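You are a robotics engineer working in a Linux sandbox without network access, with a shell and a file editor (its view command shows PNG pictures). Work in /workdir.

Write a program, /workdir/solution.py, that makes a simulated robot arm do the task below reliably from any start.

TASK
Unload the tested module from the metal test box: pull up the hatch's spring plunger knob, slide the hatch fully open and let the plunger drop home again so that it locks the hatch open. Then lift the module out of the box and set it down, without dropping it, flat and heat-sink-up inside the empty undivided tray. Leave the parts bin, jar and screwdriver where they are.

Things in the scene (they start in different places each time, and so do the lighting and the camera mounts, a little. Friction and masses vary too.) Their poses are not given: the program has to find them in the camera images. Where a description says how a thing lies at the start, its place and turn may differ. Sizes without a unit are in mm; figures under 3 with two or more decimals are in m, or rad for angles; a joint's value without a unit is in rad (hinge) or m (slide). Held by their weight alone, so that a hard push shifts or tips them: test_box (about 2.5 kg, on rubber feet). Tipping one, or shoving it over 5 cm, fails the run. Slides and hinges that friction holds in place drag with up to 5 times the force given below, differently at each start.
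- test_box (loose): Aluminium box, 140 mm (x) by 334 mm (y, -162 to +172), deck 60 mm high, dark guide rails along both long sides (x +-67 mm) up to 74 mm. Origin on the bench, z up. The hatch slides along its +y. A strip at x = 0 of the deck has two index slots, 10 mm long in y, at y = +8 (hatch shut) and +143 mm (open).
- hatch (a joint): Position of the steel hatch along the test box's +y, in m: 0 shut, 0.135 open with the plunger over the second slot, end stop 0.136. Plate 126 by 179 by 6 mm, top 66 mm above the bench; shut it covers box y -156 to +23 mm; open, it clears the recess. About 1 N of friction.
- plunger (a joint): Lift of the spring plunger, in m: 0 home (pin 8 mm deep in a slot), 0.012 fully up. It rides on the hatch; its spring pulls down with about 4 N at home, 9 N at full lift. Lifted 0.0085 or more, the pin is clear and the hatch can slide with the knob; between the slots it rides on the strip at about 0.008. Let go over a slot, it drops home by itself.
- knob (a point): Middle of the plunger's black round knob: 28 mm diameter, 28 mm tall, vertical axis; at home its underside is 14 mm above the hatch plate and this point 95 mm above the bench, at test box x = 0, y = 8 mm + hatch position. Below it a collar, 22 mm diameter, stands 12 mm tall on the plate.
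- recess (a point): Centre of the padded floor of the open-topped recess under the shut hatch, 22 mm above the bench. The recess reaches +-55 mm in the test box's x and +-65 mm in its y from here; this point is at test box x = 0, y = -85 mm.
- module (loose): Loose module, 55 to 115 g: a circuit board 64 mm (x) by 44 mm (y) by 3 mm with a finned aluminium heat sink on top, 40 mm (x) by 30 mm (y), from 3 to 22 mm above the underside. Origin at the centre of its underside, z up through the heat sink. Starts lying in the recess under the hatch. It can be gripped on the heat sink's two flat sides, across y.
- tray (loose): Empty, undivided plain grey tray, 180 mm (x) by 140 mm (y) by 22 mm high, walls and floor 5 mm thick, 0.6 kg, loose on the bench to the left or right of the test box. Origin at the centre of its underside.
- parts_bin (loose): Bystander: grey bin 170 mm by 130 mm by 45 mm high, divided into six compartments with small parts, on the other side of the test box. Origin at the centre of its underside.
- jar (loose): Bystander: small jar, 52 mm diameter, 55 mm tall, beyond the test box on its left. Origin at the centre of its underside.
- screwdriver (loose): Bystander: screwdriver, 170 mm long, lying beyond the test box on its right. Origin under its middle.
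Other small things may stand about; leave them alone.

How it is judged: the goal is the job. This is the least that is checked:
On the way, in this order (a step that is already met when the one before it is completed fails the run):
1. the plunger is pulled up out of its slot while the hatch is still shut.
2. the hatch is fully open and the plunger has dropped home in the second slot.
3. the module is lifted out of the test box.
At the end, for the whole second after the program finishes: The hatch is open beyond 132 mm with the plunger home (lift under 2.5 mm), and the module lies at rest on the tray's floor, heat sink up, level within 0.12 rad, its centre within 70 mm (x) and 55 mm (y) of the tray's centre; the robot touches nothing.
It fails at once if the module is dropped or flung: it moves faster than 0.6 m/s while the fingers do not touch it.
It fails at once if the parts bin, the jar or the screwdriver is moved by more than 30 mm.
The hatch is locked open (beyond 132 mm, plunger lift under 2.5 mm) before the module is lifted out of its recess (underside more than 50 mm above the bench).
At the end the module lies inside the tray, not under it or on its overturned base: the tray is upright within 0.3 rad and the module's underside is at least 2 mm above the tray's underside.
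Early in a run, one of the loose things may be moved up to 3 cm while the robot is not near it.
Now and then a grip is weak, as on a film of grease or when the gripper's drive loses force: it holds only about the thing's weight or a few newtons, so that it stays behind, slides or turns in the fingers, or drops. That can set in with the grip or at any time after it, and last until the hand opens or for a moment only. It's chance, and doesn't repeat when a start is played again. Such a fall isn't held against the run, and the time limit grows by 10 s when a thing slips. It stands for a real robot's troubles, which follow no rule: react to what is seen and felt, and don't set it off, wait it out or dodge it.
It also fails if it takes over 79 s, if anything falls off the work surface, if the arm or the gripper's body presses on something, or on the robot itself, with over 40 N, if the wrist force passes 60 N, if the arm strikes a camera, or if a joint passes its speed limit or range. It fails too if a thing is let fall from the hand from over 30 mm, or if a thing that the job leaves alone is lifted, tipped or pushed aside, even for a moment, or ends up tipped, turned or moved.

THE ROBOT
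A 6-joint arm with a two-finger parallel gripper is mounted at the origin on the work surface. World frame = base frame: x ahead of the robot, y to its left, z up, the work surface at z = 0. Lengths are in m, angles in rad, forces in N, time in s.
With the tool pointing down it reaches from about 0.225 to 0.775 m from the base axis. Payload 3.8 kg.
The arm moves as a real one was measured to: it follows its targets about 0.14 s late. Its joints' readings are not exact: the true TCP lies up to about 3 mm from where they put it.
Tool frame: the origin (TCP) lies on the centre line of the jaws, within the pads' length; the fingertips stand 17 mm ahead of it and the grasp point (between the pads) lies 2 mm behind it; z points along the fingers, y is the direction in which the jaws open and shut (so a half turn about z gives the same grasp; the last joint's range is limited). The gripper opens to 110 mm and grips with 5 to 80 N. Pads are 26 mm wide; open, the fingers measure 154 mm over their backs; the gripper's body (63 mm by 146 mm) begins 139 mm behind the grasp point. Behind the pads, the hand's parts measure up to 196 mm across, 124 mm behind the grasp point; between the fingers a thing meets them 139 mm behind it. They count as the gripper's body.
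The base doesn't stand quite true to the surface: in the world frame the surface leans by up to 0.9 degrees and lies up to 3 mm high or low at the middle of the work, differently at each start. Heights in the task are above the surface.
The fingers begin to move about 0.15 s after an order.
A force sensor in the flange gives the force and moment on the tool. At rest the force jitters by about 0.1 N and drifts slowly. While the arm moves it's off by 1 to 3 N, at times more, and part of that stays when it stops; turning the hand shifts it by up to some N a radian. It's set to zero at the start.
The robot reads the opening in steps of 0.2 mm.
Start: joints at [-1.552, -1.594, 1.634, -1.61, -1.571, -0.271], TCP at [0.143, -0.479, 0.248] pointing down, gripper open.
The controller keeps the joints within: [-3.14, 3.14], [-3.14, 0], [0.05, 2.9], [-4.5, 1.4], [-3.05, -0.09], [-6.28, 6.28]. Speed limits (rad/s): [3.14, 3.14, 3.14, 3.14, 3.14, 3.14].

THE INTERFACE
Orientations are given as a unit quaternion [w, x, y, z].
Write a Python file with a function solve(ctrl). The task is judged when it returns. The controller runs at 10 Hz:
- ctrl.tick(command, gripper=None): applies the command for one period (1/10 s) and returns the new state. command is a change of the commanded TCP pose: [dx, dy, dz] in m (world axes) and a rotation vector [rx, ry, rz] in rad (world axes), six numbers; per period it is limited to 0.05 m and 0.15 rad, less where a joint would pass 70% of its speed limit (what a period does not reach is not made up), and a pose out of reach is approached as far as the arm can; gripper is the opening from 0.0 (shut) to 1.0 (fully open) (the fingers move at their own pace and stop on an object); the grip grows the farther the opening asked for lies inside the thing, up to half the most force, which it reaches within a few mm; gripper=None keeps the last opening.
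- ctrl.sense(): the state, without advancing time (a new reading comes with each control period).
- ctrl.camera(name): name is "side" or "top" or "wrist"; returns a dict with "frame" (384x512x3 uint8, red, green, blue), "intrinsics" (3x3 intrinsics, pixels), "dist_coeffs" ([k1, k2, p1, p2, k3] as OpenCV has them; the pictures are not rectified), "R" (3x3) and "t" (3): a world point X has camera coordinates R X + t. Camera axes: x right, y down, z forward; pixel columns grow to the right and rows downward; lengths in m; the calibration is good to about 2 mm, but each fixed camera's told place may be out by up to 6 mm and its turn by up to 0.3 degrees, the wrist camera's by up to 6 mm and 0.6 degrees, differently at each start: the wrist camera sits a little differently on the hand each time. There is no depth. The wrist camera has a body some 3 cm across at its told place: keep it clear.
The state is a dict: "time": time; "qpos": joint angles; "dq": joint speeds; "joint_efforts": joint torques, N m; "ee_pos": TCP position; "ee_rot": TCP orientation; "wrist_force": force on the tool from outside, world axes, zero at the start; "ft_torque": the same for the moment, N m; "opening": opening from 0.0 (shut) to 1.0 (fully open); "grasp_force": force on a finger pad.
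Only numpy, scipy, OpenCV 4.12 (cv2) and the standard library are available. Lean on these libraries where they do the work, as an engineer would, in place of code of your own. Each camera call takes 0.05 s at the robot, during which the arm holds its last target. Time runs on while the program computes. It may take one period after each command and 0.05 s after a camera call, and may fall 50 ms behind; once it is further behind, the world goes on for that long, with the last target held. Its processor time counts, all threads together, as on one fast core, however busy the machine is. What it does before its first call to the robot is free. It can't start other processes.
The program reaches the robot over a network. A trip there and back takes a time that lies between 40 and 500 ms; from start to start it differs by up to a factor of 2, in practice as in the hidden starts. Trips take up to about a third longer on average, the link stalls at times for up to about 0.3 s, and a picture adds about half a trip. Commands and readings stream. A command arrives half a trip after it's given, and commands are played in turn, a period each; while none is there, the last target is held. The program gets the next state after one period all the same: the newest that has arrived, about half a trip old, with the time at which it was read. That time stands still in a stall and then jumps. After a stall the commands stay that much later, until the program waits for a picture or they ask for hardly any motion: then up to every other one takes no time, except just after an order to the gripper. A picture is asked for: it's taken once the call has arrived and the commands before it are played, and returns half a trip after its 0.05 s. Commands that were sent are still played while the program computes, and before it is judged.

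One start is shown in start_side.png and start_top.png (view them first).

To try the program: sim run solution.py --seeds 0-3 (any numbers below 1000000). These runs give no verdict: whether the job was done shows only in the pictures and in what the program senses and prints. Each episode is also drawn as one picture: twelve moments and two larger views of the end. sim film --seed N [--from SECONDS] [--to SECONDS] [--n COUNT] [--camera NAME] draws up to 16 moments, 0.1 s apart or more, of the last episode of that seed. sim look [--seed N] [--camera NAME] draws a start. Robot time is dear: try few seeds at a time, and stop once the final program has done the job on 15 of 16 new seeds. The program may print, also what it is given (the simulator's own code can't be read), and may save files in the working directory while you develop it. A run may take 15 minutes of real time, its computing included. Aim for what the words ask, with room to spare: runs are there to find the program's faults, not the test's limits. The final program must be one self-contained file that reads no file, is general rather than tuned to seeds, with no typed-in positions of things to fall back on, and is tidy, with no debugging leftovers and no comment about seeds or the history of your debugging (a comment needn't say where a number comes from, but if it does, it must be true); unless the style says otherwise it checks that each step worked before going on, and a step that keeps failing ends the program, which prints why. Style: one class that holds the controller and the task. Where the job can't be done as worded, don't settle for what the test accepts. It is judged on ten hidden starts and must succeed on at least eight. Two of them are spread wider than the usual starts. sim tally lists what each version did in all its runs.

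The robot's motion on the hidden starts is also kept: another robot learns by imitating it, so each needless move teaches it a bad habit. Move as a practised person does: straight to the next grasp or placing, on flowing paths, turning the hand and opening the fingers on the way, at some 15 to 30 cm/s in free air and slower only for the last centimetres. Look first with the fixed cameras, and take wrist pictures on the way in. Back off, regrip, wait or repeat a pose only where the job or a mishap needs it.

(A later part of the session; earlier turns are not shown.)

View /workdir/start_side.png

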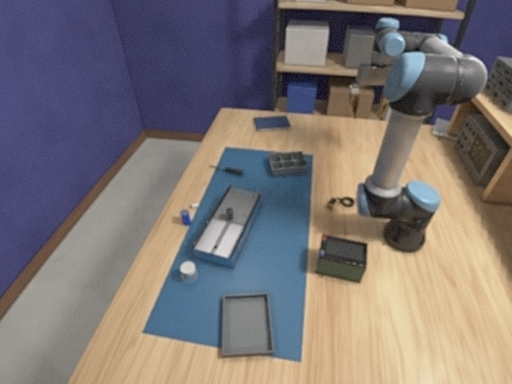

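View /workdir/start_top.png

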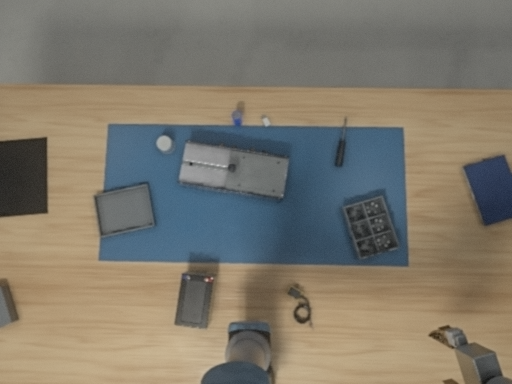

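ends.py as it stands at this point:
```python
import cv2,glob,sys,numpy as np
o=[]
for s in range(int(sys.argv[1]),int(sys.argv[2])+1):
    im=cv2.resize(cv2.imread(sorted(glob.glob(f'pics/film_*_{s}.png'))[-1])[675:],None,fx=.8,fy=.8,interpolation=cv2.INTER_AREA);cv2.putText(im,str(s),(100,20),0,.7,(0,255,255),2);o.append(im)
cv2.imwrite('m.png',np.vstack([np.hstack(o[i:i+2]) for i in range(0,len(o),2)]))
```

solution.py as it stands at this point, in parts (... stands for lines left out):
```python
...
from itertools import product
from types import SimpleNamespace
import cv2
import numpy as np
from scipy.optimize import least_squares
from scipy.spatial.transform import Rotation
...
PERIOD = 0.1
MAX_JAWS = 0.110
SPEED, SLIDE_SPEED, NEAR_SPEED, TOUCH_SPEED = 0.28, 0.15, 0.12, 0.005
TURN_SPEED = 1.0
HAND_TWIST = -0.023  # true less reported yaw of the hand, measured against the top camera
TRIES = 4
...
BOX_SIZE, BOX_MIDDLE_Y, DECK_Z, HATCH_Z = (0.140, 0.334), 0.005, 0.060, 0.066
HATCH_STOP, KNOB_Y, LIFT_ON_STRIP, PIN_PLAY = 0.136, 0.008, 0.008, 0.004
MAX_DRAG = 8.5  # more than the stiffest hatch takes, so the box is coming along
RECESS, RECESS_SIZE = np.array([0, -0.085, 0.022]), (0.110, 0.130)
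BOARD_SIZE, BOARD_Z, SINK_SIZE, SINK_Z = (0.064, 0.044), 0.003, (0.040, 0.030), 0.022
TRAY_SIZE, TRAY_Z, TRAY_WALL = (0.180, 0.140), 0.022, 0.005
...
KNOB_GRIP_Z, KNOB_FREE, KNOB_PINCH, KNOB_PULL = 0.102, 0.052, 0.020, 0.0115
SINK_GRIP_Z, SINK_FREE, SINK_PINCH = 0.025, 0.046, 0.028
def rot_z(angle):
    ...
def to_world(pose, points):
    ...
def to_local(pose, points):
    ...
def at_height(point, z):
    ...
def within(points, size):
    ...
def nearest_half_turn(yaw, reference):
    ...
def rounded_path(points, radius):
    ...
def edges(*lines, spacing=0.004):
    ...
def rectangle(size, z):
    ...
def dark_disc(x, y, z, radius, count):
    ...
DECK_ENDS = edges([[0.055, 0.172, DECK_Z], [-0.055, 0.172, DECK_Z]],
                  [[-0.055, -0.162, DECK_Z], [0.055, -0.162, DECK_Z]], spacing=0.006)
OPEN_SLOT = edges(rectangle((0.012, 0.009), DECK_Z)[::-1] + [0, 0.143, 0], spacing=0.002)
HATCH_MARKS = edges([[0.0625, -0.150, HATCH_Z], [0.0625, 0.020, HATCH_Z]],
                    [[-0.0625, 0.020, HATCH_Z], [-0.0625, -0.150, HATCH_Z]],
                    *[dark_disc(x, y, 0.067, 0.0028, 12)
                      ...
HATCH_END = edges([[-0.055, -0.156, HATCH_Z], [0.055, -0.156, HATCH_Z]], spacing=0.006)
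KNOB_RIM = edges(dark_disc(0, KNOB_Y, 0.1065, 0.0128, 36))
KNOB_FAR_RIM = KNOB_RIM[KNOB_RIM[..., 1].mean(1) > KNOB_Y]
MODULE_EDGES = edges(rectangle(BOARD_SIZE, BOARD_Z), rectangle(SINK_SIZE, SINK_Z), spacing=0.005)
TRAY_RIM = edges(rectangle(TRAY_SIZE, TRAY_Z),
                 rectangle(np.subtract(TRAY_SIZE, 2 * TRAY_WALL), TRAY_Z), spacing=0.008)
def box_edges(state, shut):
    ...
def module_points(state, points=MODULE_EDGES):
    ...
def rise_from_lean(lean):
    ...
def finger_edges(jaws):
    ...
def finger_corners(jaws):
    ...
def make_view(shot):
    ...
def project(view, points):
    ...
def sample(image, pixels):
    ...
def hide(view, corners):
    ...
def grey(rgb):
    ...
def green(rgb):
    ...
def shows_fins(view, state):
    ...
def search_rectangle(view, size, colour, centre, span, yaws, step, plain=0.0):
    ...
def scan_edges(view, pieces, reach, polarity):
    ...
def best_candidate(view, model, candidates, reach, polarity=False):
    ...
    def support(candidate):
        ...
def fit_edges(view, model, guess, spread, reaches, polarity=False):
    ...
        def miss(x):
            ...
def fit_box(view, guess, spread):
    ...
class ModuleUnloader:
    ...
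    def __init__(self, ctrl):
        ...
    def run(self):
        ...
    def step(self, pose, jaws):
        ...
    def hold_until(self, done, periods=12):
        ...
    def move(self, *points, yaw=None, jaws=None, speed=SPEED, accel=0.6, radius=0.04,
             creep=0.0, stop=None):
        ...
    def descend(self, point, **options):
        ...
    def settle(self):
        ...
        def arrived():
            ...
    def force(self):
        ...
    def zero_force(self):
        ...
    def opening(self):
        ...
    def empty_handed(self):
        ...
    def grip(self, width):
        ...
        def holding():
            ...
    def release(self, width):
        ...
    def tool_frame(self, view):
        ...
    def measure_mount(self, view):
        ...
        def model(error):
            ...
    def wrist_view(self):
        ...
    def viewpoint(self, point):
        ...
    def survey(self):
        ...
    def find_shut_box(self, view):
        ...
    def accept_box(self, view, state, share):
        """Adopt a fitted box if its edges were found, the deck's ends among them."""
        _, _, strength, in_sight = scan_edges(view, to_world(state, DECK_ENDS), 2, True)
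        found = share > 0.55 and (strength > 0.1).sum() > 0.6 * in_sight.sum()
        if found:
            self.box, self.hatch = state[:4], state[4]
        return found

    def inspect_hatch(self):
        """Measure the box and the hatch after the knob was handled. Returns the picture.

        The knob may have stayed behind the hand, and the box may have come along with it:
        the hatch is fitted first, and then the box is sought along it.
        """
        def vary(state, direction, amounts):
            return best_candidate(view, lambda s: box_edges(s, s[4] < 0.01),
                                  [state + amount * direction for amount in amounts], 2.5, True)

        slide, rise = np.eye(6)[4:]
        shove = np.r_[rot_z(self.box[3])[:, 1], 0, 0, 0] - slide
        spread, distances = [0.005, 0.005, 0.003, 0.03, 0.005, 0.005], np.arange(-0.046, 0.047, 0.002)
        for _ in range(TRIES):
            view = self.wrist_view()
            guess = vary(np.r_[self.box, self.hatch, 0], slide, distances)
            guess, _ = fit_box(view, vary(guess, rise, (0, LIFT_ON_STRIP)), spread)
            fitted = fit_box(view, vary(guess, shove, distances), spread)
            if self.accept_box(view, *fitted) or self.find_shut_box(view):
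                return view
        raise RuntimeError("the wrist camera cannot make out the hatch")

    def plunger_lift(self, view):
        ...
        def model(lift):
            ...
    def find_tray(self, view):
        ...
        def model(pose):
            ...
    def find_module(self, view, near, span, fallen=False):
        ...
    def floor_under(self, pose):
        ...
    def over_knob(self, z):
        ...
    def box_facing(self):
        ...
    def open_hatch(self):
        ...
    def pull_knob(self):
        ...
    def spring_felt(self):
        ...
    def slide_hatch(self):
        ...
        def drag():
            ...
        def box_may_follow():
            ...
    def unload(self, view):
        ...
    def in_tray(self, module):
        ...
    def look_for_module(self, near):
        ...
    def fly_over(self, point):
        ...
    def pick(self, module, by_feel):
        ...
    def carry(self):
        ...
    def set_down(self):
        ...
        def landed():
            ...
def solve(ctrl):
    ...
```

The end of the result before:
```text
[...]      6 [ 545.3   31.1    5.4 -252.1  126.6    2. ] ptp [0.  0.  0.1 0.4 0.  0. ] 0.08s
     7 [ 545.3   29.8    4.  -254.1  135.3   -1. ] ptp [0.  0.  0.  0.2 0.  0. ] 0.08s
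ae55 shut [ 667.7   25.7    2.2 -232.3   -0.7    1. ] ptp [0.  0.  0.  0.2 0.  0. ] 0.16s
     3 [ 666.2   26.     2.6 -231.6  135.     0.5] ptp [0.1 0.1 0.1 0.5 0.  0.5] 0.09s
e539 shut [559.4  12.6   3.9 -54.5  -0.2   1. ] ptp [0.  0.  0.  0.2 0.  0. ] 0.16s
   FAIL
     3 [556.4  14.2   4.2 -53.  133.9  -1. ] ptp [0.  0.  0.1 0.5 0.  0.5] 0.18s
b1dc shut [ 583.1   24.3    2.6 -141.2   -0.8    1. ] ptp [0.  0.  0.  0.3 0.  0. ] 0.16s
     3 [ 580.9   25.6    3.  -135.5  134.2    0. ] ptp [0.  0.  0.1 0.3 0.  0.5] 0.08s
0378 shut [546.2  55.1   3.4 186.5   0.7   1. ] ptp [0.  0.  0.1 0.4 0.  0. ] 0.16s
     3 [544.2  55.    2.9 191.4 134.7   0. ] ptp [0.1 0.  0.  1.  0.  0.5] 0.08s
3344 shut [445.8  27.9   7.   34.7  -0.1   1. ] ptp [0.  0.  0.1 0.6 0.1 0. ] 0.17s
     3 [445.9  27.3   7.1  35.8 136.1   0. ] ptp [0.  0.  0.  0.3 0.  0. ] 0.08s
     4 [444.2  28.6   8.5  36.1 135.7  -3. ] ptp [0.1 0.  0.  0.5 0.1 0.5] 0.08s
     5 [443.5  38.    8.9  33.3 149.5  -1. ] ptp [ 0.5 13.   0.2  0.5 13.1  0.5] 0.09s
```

```bash
cd /workdir; cat e0.py - > ed6.py <<'E'
rep('''            return best_candidate(view, lambda s: box_edges(s, s[4] < 0.01),
                                  [state + amount * direction for amount in amounts], 2.5, True)
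''','''            candidates = [state + amount * direction for amount in amounts]
            possible = [c for c in candidates if -0.003 < c[4] < HATCH_STOP + 0.003]
            return best_candidate(view, lambda s: box_edges(s, s[4] < 0.01),
                                  possible if direction is shove and possible else candidates, 4, True)
''')
between("        def vary(state","        slide, rise =",'''        def best(candidates):
            return best_candidate(view, lambda state: box_edges(state, state[4] < 0.01), candidates, 4, True)

''')
between("            guess = vary(np.r_","        raise RuntimeError(\"the wrist camera cannot make out the hatch",'''            expected = np.r_[self.box, self.hatch, 0]
            guesses = expected, best(expected + np.outer(distances, slide))
            fits = [fit_box(view, best([guess, guess + LIFT_ON_STRIP * rise]), spread) for guess in guesses]
            state, _ = max(fits, key=lambda fit: fit[1])
            shoves = np.clip(distances, state[4] - HATCH_STOP, state[4])
            if self.accept_box(view, *fit_box(view, best(state + np.outer(shoves, shove)), spread)):
                return view
            if self.hatch < 0.05 and self.find_shut_box(view):
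                return view
''')
rep("share > 0.55 and","share > 0.65 and")
open('solution.py','w').write(s)
E
python3 ed6.py; python3 t9.py | grep -v shut
```

```text
     3 [ 615.8   34.2    6.1 -267.4  134.7    0.5] ptp [0.  0.  0.1 0.2 0.1 0.5] 0.13s
   FAIL
   FAIL
     3 [682.5  32.3   2.5 291.  134.6   1.5] ptp [0.1 0.1 0.1 1.7 0.1 0. ] 0.21s
     3 [ 454.3  -83.2   -0.2 -224.1  134.4    0.5] ptp [0.1 0.  0.  0.3 0.  0.5] 0.12s
     3 [584.6 -28.3  -2.   44.2   1.8   2. ] ptp [0.  0.1 0.1 0.5 0.1 2. ] 0.14s
     4 [584.5 -28.6  -2.1  43.1   0.9  -0.5] ptp [0.  0.  0.1 0.3 0.1 0. ] 0.14s
     5 [584.7 -29.2  -1.8  44.4 127.6   7.5] ptp [0.  0.  0.1 0.7 0.1 0. ] 0.14s
     6 [583.6 -28.6  -2.2  42.6 127.8   8.5] ptp [0.  0.1 0.1 0.6 0.1 0.5] 0.12s
     7 [584.9 -29.3  -2.1  45.6 136.   -0.5] ptp [0.  0.1 0.1 0.4 0.1 0. ] 0.12s
     3 [ 545.5   30.8    4.6 -253.     2.3    0.5] ptp [0.1 0.  0.1 0.3 0.1 0. ] 0.14s
     5 [ 545.3   29.8    4.2 -255.1  126.5    7.5] ptp [0.  0.  0.1 0.2 0.  0. ] 0.12s
     6 [ 545.3   31.1    5.4 -252.1  126.6    2. ] ptp [0.  0.  0.1 0.3 0.  0. ] 0.12s
     7 [ 545.3   29.8    4.  -254.1  135.3   -1. ] ptp [0.  0.  0.  0.2 0.  0. ] 0.13s
     3 [ 666.1   26.     2.6 -231.6  135.     0.5] ptp [0.1 0.1 0.  0.4 0.1 0.5] 0.13s
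     3 [556.4  14.2   4.2 -53.  133.9  -0.5] ptp [0.1 0.  0.1 0.5 0.  0.5] 0.13s
     3 [ 580.9   25.6    3.  -135.5  134.2    0.2] ptp [0.1 0.  0.  0.2 0.  0.5] 0.13s
     3 [544.3  55.    2.9 191.5 134.7   0. ] ptp [0.1 0.  0.  0.8 0.  0.5] 0.13s
     3 [445.9  27.3   7.1  35.8 136.1   0. ] ptp [0.  0.  0.  0.4 0.  0. ] 0.13s
     4 [444.2  28.6   8.5  36.1 135.7  -3. ] ptp [0.1 0.  0.1 0.4 0.  0. ] 0.13s
     5 [443.1  51.    8.9  33.4 136.5  -1. ] ptp [0.1 0.  0.2 0.9 0.1 0.5] 0.13s
```

```bash
cd /workdir; cat e0.py - > ed7.py <<'E'
rep('''        slide, rise = np.eye(6)[4:]
        shove = np.r_[rot_z(self.box[3])[:, 1], 0, 0, 0] - slide
''','''        across, along, _ = rot_z(self.box[3]).T
        slide, shove = np.r_[0, 0, 0, 0, 1, 0], np.r_[along, 0, -1, 0]
        variants = np.array([np.r_[x * across, 0, 0, lift]
                             for x in (0, -0.004, 0.004) for lift in (0, LIFT_ON_STRIP)])
''')
rep("best([guess, guess + LIFT_ON_STRIP * rise])","best(guess + variants)")
open('solution.py','w').write(s)
E
python3 ed7.py; python3 t9.py | grep -v shut | cut -c1-110; cat solution.py dbg.py faults.py > devf.py; sim run devf.py --seeds 4 | grep -v search; sim run solution.py --seeds 207;  sim run solution.py --seeds 300-307 | grep -v drawn; python3 ends.py 300 307
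```

View /workdir/m.png

```text
     3 [ 615.8   34.2    6.1 -267.3  134.7    0.2] ptp [0.  0.  0.1 0.6 0.  0.5] 0.13s
   FAIL
     3 [682.5  32.3   2.5 290.8 134.6   1.5] ptp [0.1 0.1 0.1 0.8 0.1 0. ] 0.18s
     3 [ 454.3  -83.2   -0.2 -224.2  134.4    0.5] ptp [0.1 0.  0.  0.3 0.  0.5] 0.13s
     3 [584.6 -28.3  -2.   44.2   1.8   2.8] ptp [0.1 0.1 0.1 0.6 0.1 2. ] 0.15s
     4 [584.5 -28.6  -2.1  43.    0.9  -0.5] ptp [0.  0.  0.1 0.3 0.1 0.5] 0.15s
     5 [584.7 -29.2  -1.8  44.4 127.6   7.5] ptp [0.  0.  0.1 0.7 0.1 0. ] 0.14s
     6 [583.6 -28.6  -2.2  42.6 127.8   8.5] ptp [0.  0.1 0.1 0.4 0.1 0.5] 0.13s
     7 [584.9 -29.3  -2.1  45.6 136.   -0.5] ptp [0.  0.1 0.1 0.4 0.1 0. ] 0.13s
     3 [ 545.5   30.8    4.6 -252.9    2.3    0.5] ptp [0.1 0.  0.1 0.3 0.1 0. ] 0.14s
     5 [ 545.3   29.8    4.2 -255.1  126.5    7.5] ptp [0.  0.  0.1 0.2 0.  0. ] 0.13s
     6 [ 545.3   31.1    5.5 -252.1  126.6    2. ] ptp [0.  0.  0.1 0.1 0.  0. ] 0.13s
     7 [ 545.3   29.8    4.  -254.1  135.3   -1. ] ptp [0.  0.  0.  0.1 0.  0. ] 0.13s
     3 [ 666.1   26.     2.6 -231.7  135.     0.5] ptp [0.1 0.  0.1 0.4 0.1 0.5] 0.13s
     3 [556.4  14.2   4.2 -53.  133.9  -0.5] ptp [0.1 0.  0.  0.7 0.1 0.5] 0.13s
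     3 [ 580.9   25.6    3.  -135.5  134.2    0. ] ptp [0.  0.  0.  0.4 0.  0.5] 0.13s
     3 [544.3  55.    2.9 191.7 134.7   0. ] ptp [0.1 0.  0.  0.7 0.  0.5] 0.13s
     3 [445.9  27.3   7.1  35.8 136.1   0. ] ptp [0.  0.  0.  0.4 0.1 0. ] 0.13s
     4 [444.2  28.6   8.5  36.1 135.7  -3. ] ptp [0.1 0.  0.  0.3 0.  0. ] 0.13s
     5 [443.1  51.    8.9  33.5 136.5  -1. ] ptp [0.1 0.  0.2 0.4 0.1 0. ] 0.13s
seed 4: ran (35.28 s, 1.38 s of it while the program computed)
  peaks (forces smoothed over 0.04 s; joint_speed as a share of its limit): {'wrist_N': 11.64, 'joint_speed': 0.23}
  printed:
     fit measure_mount [-0.3  0.1  5.5  0.   1.8 -2.8] 0.97
     fit fit_box [ 539.8    7.2    4.3 -254.2    0.4   -0.2] 0.97
    5.3 grip True ee [541.9  15.4 106.3] d [0.  0.2 0. ] F [0.  1.2 0.3] 24.4 40.0
    6.1 pull_knob True ee [541.9  15.5 110.5] d [-0.1  0.1 -0.8] F [ 1.8  0.8 -5.8] 24.4 40.0
     fit fit_box [ 538.1    2.4    3.2 -253.    23.5    3.8] 0.56
     fit fit_box [ 538.     2.5    3.5 -253.2   23.5    2.8] 0.57
     fit fit_box [ 543.4   22.8    4.6 -252.8    2.4    1.5] 0.93
    7.3 slide_hatch False ee [546.4  33.5 110.7] d [-0.5 -1.2 -0.5] F [  0.4 -10.2  -4.2] 24.4 40.0
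    The hatch is not locked open yet: gripping the knob again.
     fit fit_box [ 543.3   22.6    4.6 -254.2    1.9   -2.2] 0.95
     fit fit_box [ 543.3   22.6    4.6 -254.2    1.9   -2.2] 0.95
     fit fit_box [ 543.3   22.6    4.6 -254.     1.8   -2.4] 0.96
    9.2 grip True ee [545.8  32.1 106.6] d [0. 0. 0.] F [0.4 0.2 0.1] 24.4 39.9
    10.0 pull_knob True ee [545.7  32.2 117.1] d [-0.1  0.1 -1. ] F [ 3.2  1.  -8.1] 24.4 39.9
    12.1 slide_hatch True ee [576.7 153.5 116.2] d [-0.8 -1.  -0.9] F [-0.4 -3.5 -8.1] 24.4 39.9
     fit fit_box [ 543.2   21.9    4.3 -255.   126.6    7. ] 0.93
     fit fit_box [ 543.2   21.9    4.3 -255.4  126.5    7.1] 0.92
     fit fit_box [ 543.2   21.9    4.2 -255.3  126.5    7.1] 0.92
    The hatch is not locked open yet: gripping the knob again.
     fit fit_box [ 543.3   23.2    5.5 -253.4  126.6    3.9] 0.96
     fit fit_box [ 543.3   23.2    5.5 -253.3  126.6    4.1] 0.98
     fit fit_box [ 543.2   23.2    5.5 -253.   126.7    3.4] 0.97
    17.2 grip True ee [576.9 153.6 115.5] d [0.  0.1 0. ] F [-0.3  0.4  0.4] 24.2 40.0
    17.7 pull_knob True ee [576.8 153.6 117.2] d [-0.2  0.  -1.8] F [ 2.8  1.7 -7.4] 24.2 40.0
    18.5 slide_hatch True ee [578.9 161.9 117.3] d [-0.4 -1.  -0.7] F [ 2.6 -4.3 -7.8] 24.2 40.0
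     fit fit_box [ 543.3   21.9    4.1 -253.9  135.3   -0.7] 0.97
     fit fit_box [ 543.3   21.9    4.1 -254.2  135.3   -0.8] 0.98
     fit fit_box [ 543.3   21.9    4.1 -254.   135.4   -0.7] 0.97
     LIFT -1.0 [11.9 14.1 17.7 16.6  3.8  5.   5.6  2.7  2.5  2.   2.4  2.5  2.1  2.1  2.1]
     fit find_module [ 524.6  -59.8   26.1 -476.2    0.4    0.2] 0.82
    22.7 grip True ee [524.5 -59.8  51.1] d [-0. -0.  0.] F [-0.4 -0.6  0.6] 28.4 12.6
    24.7 carry False ee [ 621.1 -311.5  131.6] d [-0.2  0.3 -0.1] F [ 0.2 -0.4 -0. ] 28.1 0.0
    The module has not arrived in the tray: looking for it.
     fit find_module [ 591.6 -218.7    7.    -4.4    5.3   10.2] 0.95
     fit find_tray [  645.8  -334.3     3.7 -1365.5] 0.99
    29.4 grip True ee [ 591.7 -218.7   32. ] d [-0.  0. -0.] F [ 0.  -0.2  0. ] 28.3 10.1
    30.8 carry True ee [ 643.7 -330.   114.3] d [-2.1  4.3 25.2] F [ 0.  -0.4  0.2] 28.3 10.4
     fit find_tray [  646.2  -334.6     3.6 -1368. ] 0.85
    32.8 set_down True ee [ 646.3 -334.6   36.6] d [ 0.1 -0.  -0.1] F [-1.3  1.2  4.7] 41.5 0.0
     fit find_module [ 645.9 -334.9    8.6   -9.7    0.    -0.1] 0.84
    The hatch is locked open and the module lies in the tray.
    log c67e
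seed 4 drawn, picture: /workdir/pics/film_35_4.png
1 run
seed 207: ran (19.47 s, 0.73 s of it while the program computed)
  peaks (forces smoothed over 0.04 s; joint_speed as a share of its limit): {'wrist_N': 12.05, 'joint_speed': 0.24}
  printed:
    The hatch is locked open and the module lies in the tray.
seed 207 drawn, picture: /workdir/pics/film_36_207.png
1 run
seed 300: ran (20.27 s, 0.66 s of it while the program computed)
  peaks (forces smoothed over 0.04 s; joint_speed as a share of its limit): {'wrist_N': 17.54, 'joint_speed': 0.21}
  printed:
    The hatch is locked open and the module lies in the tray.
seed 301: ran (20.21 s, 0.66 s of it while the program computed)
  peaks (forces smoothed over 0.04 s; joint_speed as a share of its limit): {'wrist_N': 11.73, 'joint_speed': 0.21}
  printed:
    The hatch is locked open and the module lies in the tray.
seed 302: ran (19.44 s, 0.68 s of it while the program computed)
  peaks (forces smoothed over 0.04 s; joint_speed as a share of its limit): {'wrist_N': 14.49, 'joint_speed': 0.19}
  printed:
    The hatch is locked open and the module lies in the tray.
seed 303: ran (19.67 s, 0.66 s of it while the program computed)
  peaks (forces smoothed over 0.04 s; joint_speed as a share of its limit): {'wrist_N': 12.32, 'joint_speed': 0.21}
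  printed:
    The hatch is locked open and the module lies in the tray.
seed 304: ran (21.69 s, 0.66 s of it while the program computed)
  peaks (forces smoothed over 0.04 s; joint_speed as a share of its limit): {'wrist_N': 10.63, 'joint_speed': 0.25}
  printed:
    The hatch is locked open and the module lies in the tray.
seed 305: ran (21.1 s, 0.68 s of it while the program computed)
  peaks (forces smoothed over 0.04 s; joint_speed as a share of its limit): {'wrist_N': 16.03, 'joint_speed': 0.19}
  printed:
    The hatch is locked open and the module lies in the tray.
seed 306: ran (21.72 s, 0.68 s of it while the program computed)
  peaks (forces smoothed over 0.04 s; joint_speed as a share of its limit): {'wrist_N': 20.9, 'joint_speed': 0.21}
  printed:
    The hatch is locked open and the module lies in the tray.
seed 307: ran (19.63 s, 0.65 s of it while the program computed)
  peaks (forces smoothed over 0.04 s; joint_speed as a share of its limit): {'wrist_N': 10.97, 'joint_speed': 0.21}
  printed:
    The hatch is locked open and the module lies in the tray.
8 run
```

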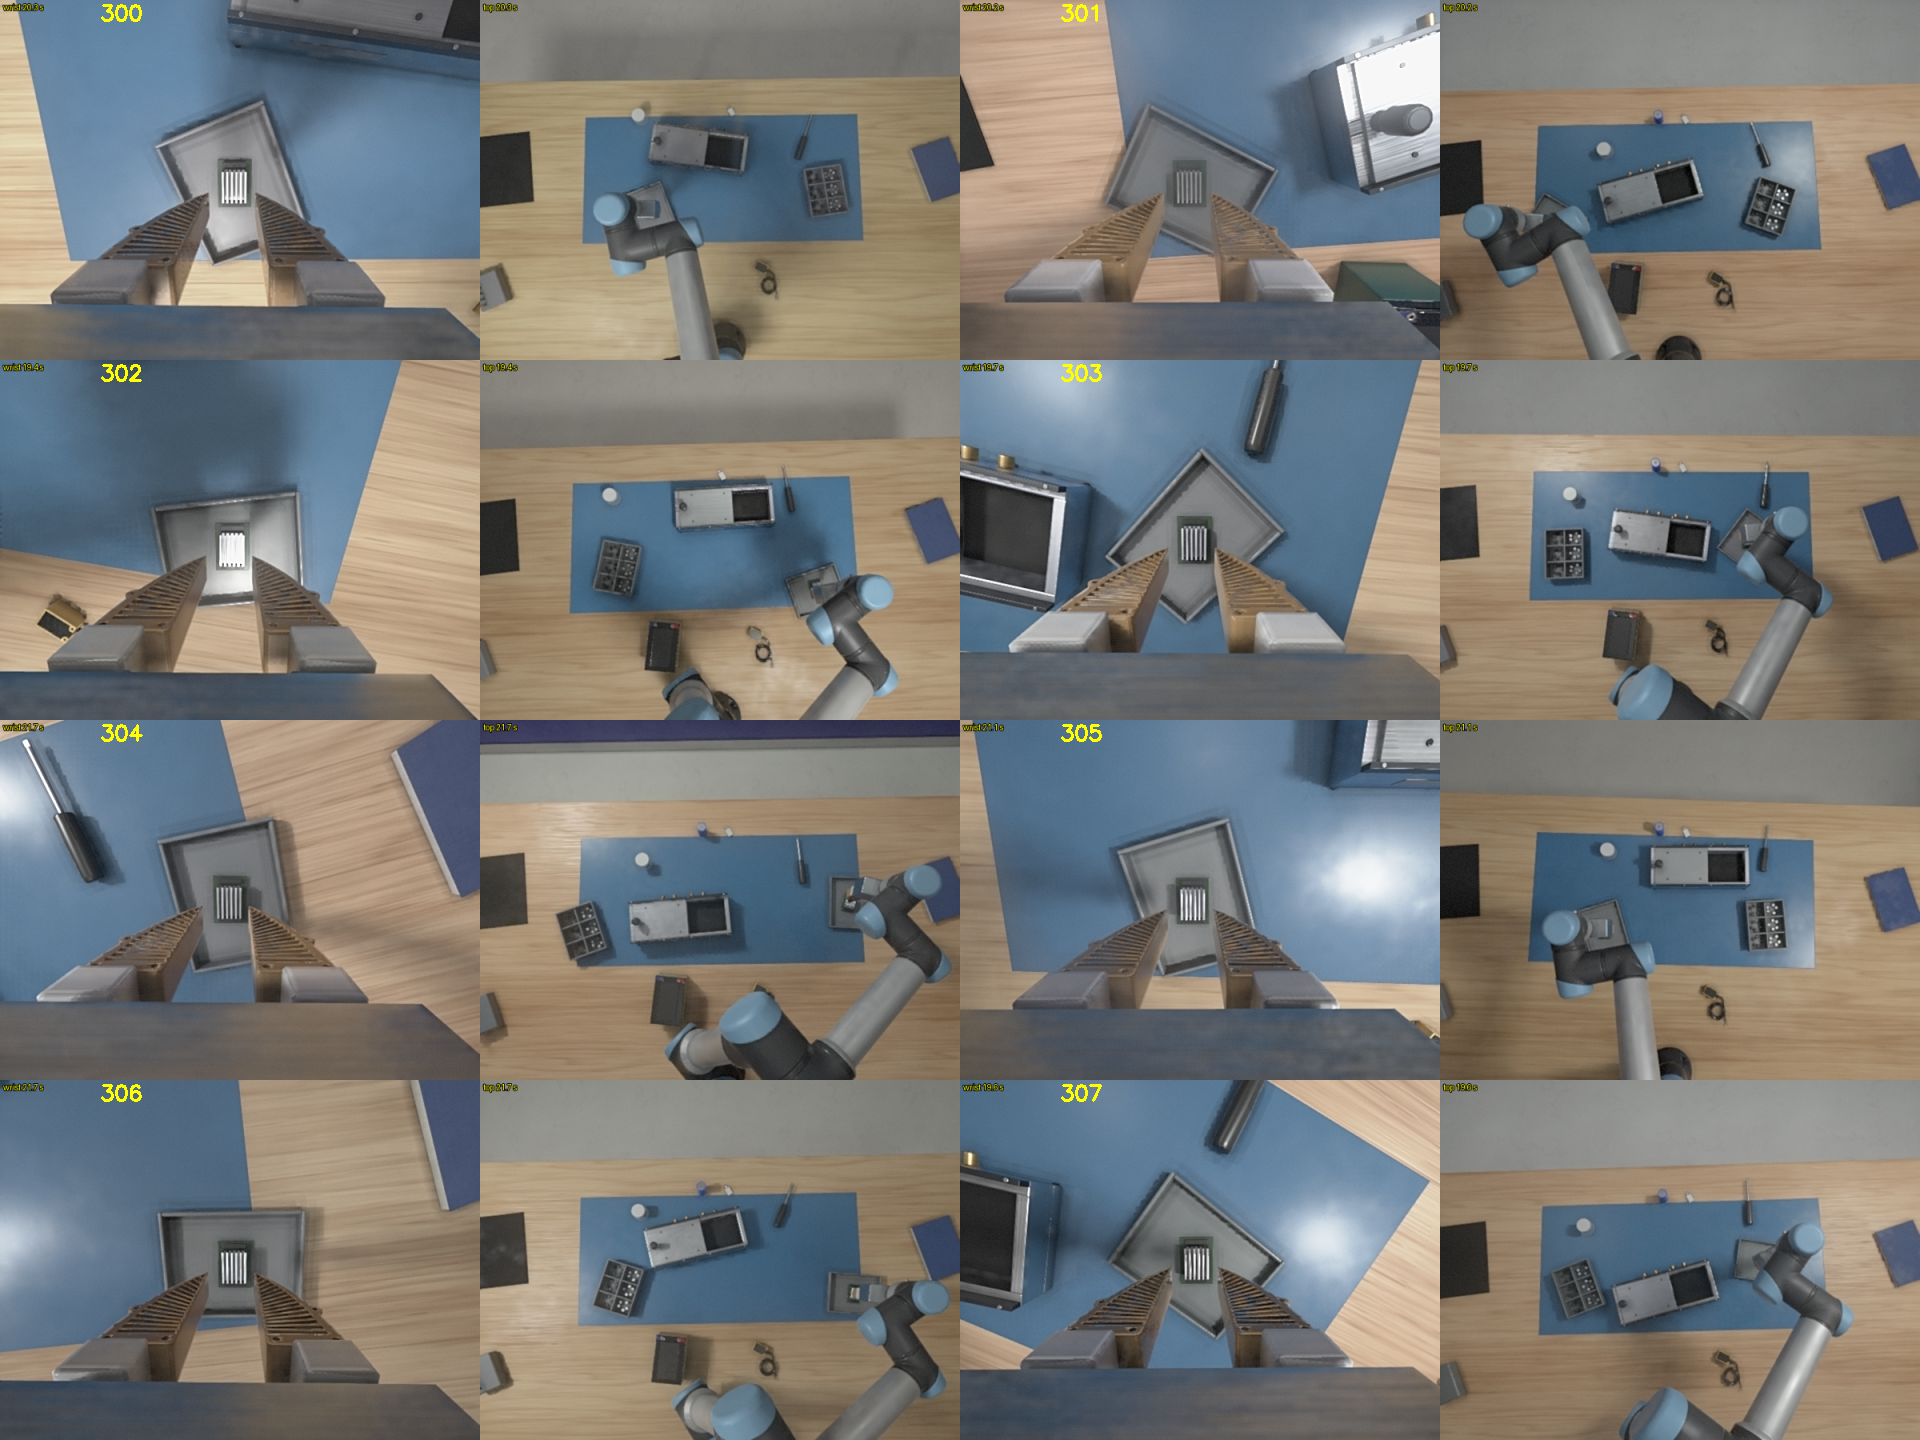

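```bash
cd /workdir; sim run solution.py --seeds 308-315 | grep -v drawn; python3 ends.py 308 315; sim tally; sed -n 1,40p solution.py; sed -n '/def inspect_hatch/,/def plunger_lift/p' solution.py; python3 -m pyflakes solution.py 2>&1 | head -3
```

View /workdir/m.png

```text
seed 308: ran (20.85 s, 0.67 s of it while the program computed)
  peaks (forces smoothed over 0.04 s; joint_speed as a share of its limit): {'wrist_N': 16.24, 'joint_speed': 0.19}
  printed:
    The hatch is locked open and the module lies in the tray.
seed 309: ran (19.84 s, 0.68 s of it while the program computed)
  peaks (forces smoothed over 0.04 s; joint_speed as a share of its limit): {'wrist_N': 11.81, 'joint_speed': 0.19}
  printed:
    The hatch is locked open and the module lies in the tray.
seed 310: ran (19.53 s, 0.66 s of it while the program computed)
  peaks (forces smoothed over 0.04 s; joint_speed as a share of its limit): {'wrist_N': 12.4, 'joint_speed': 0.2}
  printed:
    The hatch is locked open and the module lies in the tray.
seed 311: ran (19.43 s, 0.68 s of it while the program computed)
  peaks (forces smoothed over 0.04 s; joint_speed as a share of its limit): {'wrist_N': 15.69, 'joint_speed': 0.2}
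  printed:
    The hatch is locked open and the module lies in the tray.
seed 312: ran (20.54 s, 0.62 s of it while the program computed)
  peaks (forces smoothed over 0.04 s; joint_speed as a share of its limit): {'wrist_N': 11.82, 'joint_speed': 0.23}
  printed:
    The hatch is locked open and the module lies in the tray.
seed 313: ran (21.19 s, 0.65 s of it while the program computed)
  peaks (forces smoothed over 0.04 s; joint_speed as a share of its limit): {'wrist_N': 11.27, 'joint_speed': 0.19}
  printed:
    The hatch is locked open and the module lies in the tray.
seed 314: ran (19.72 s, 0.65 s of it while the program computed)
  peaks (forces smoothed over 0.04 s; joint_speed as a share of its limit): {'wrist_N': 16.33, 'joint_speed': 0.21}
  printed:
    The hatch is locked open and the module lies in the tray.
seed 315: ran (20.82 s, 0.63 s of it while the program computed)
  peaks (forces smoothed over 0.04 s; joint_speed as a share of its limit): {'wrist_N': 14.55, 'joint_speed': 0.21}
  printed:
    The hatch is locked open and the module lies in the tray.
8 run
version 1, probe.py: 1 runs, on seeds 0; peak wrist force 0 N, highest fall 0 mm, largest shift of a thing to be left alone 0 mm
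version 2, probe.py: 3 runs, on seeds 0-2; peak wrist force 1 N, highest fall 0 mm, largest shift of a thing to be left alone 0 mm
version 3, probe.py: 2 runs, on seeds 0,3; peak wrist force 12 N, highest fall 0 mm, largest shift of a thing to be left alone 0 mm
version 4, dev.py: 3 runs, on seeds 0-2; peak wrist force 22 N, highest fall 0 mm, largest shift of a thing to be left alone 0 mm
version 5, devf.py: 2 runs, on seeds 3-4; peak wrist force 19 N, highest fall 0 mm, largest shift of a thing to be left alone 0 mm
version 6, dev.py: 4 runs, on seeds 5-8; peak wrist force 19 N, highest fall 0 mm, largest shift of a thing to be left alone 0 mm
version 7, devf.py: 2 runs, on seeds 3-4; peak wrist force 17 N, highest fall 72 mm, largest shift of a thing to be left alone 0 mm
version 8, solution.py: 8 runs, on seeds 100-107; peak wrist force 23 N, highest fall 0 mm, largest shift of a thing to be left alone 0 mm
version 9, solution.py: 8 runs, on seeds 200-207; peak wrist force 23 N, highest fall 0 mm, largest shift of a thing to be left alone 18 mm
version 10, dev.py: 1 runs, on seeds 207; peak wrist force 14 N, highest fall 0 mm, largest shift of a thing to be left alone 18 mm
version 11, devf.py: 1 runs, on seeds 4; peak wrist force 12 N, highest fall 72 mm, largest shift of a thing to be left alone 0 mm
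version 12, solution.py as it stands: 17 runs, on seeds 207,300-315; peak wrist force 21 N, highest fall 0 mm, largest shift of a thing to be left alone 0 mm
"""Lock the test box's hatch open and move the module from the box into the tray.

A pose is (x, y, z, yaw) in the world. The hand always points down; at yaw 0 its jaws
open along the world's y. Lengths are in m, angles in rad, forces in N.
"""
from itertools import product
from types import SimpleNamespace

import cv2
import numpy as np
from scipy.optimize import least_squares
from scipy.spatial.transform import Rotation

cv2.setNumThreads(1)

# The robot
PERIOD = 0.1
MAX_JAWS = 0.110
SPEED, SLIDE_SPEED, NEAR_SPEED, TOUCH_SPEED = 0.28, 0.15, 0.12, 0.005
TURN_SPEED = 1.0
HAND_TWIST = -0.023  # true less reported yaw of the hand, measured against the top camera
TRIES = 4

# The things, each in its own frame
BOX_SIZE, BOX_MIDDLE_Y, DECK_Z, HATCH_Z = (0.140, 0.334), 0.005, 0.060, 0.066
HATCH_STOP, KNOB_Y, LIFT_ON_STRIP, PIN_PLAY = 0.136, 0.008, 0.008, 0.004
MAX_DRAG = 8.5  # more than the stiffest hatch takes, so the box is coming along
RECESS, RECESS_SIZE = np.array([0, -0.085, 0.022]), (0.110, 0.130)
BOARD_SIZE, BOARD_Z, SINK_SIZE, SINK_Z = (0.064, 0.044), 0.003, (0.040, 0.030), 0.022
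TRAY_SIZE, TRAY_Z, TRAY_WALL = (0.180, 0.140), 0.022, 0.005

# The grips: height of the TCP in the thing's frame, and the jaws' width around it and on it.
# The module is held lightly, so that it slides in the pads before it is pressed hard.
KNOB_GRIP_Z, KNOB_FREE, KNOB_PINCH, KNOB_PULL = 0.102, 0.052, 0.020, 0.0115
SINK_GRIP_Z, SINK_FREE, SINK_PINCH = 0.025, 0.046, 0.028


# ---------------------------------------------------------------- geometry

def rot_z(angle):
    def inspect_hatch(self):
        """Measure the box and the hatch after the knob was handled. Returns the picture.

        The knob may have stayed behind the hand, and the box may have come along with it:
        the hatch is fitted first, and then the box is sought along it.
        """
        def best(candidates):
            return best_candidate(view, lambda state: box_edges(state, state[4] < 0.01), candidates, 4, True)

        across, along, _ = rot_z(self.box[3]).T
        slide, shove = np.r_[0, 0, 0, 0, 1, 0], np.r_[along, 0, -1, 0]
        variants = np.array([np.r_[x * across, 0, 0, lift]
                             for x in (0, -0.004, 0.004) for lift in (0, LIFT_ON_STRIP)])
        spread, distances = [0.005, 0.005, 0.003, 0.03, 0.005, 0.005], np.arange(-0.046, 0.047, 0.002)
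        for _ in range(TRIES):
            view = self.wrist_view()
            expected = np.r_[self.box, self.hatch, 0]
            guesses = expected, best(expected + np.outer(distances, slide))
            fits = [fit_box(view, best(guess + variants), spread) for guess in guesses]
            state, _ = max(fits, key=lambda fit: fit[1])
            shoves = np.clip(distances, state[4] - HATCH_STOP, state[4])
            if self.accept_box(view, *fit_box(view, best(state + np.outer(shoves, shove)), spread)):
                return view
            if self.hatch < 0.05 and self.find_shut_box(view):
                return view
        raise RuntimeError("the wrist camera cannot make out the hatch")

    def plunger_lift(self, view):
```

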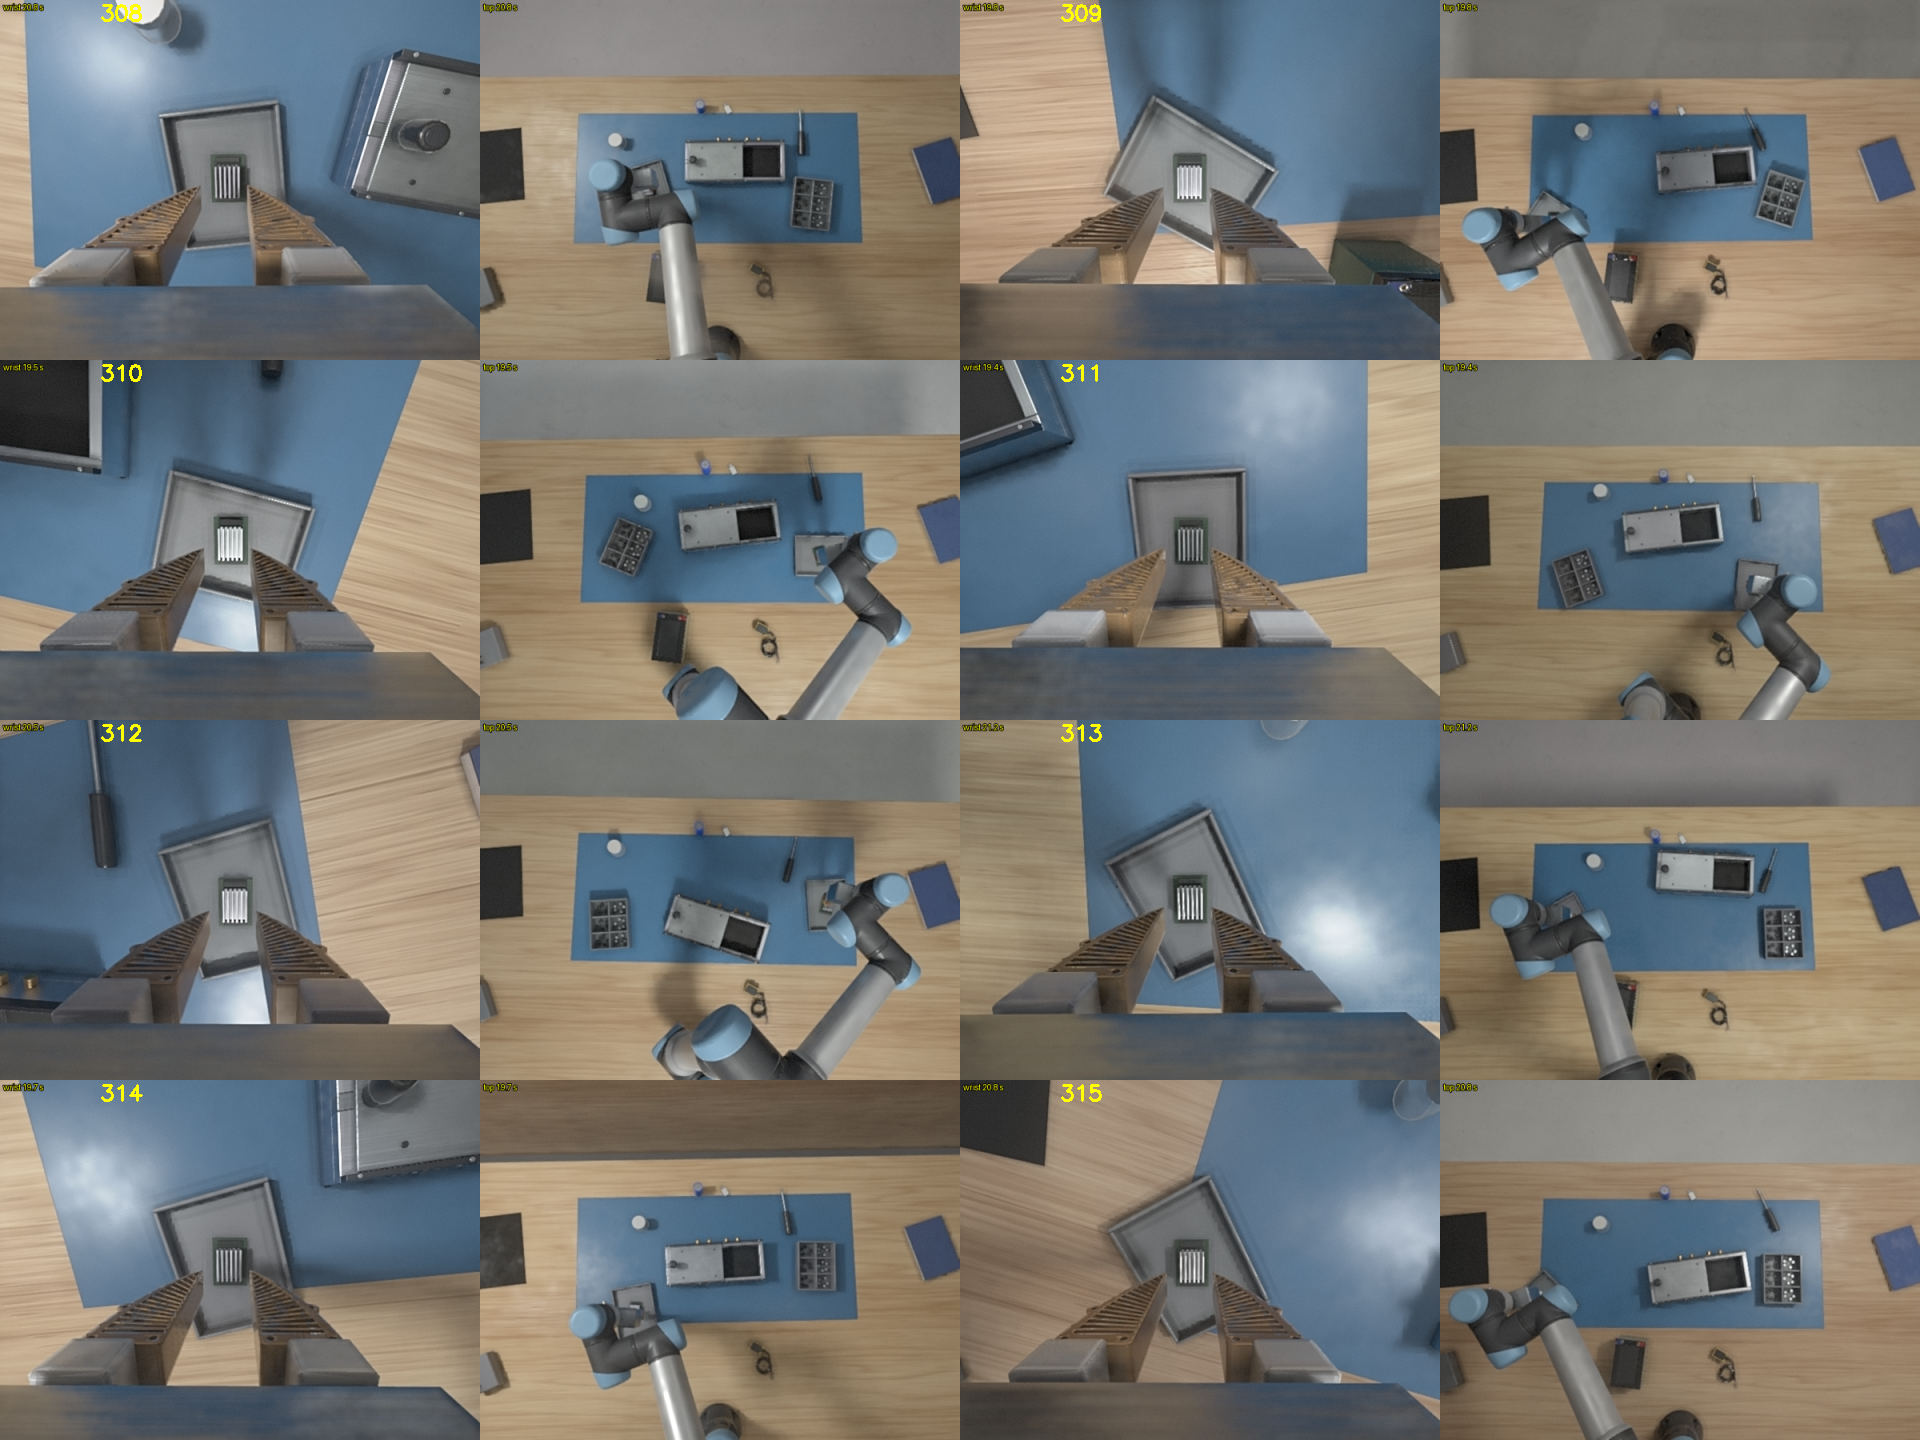

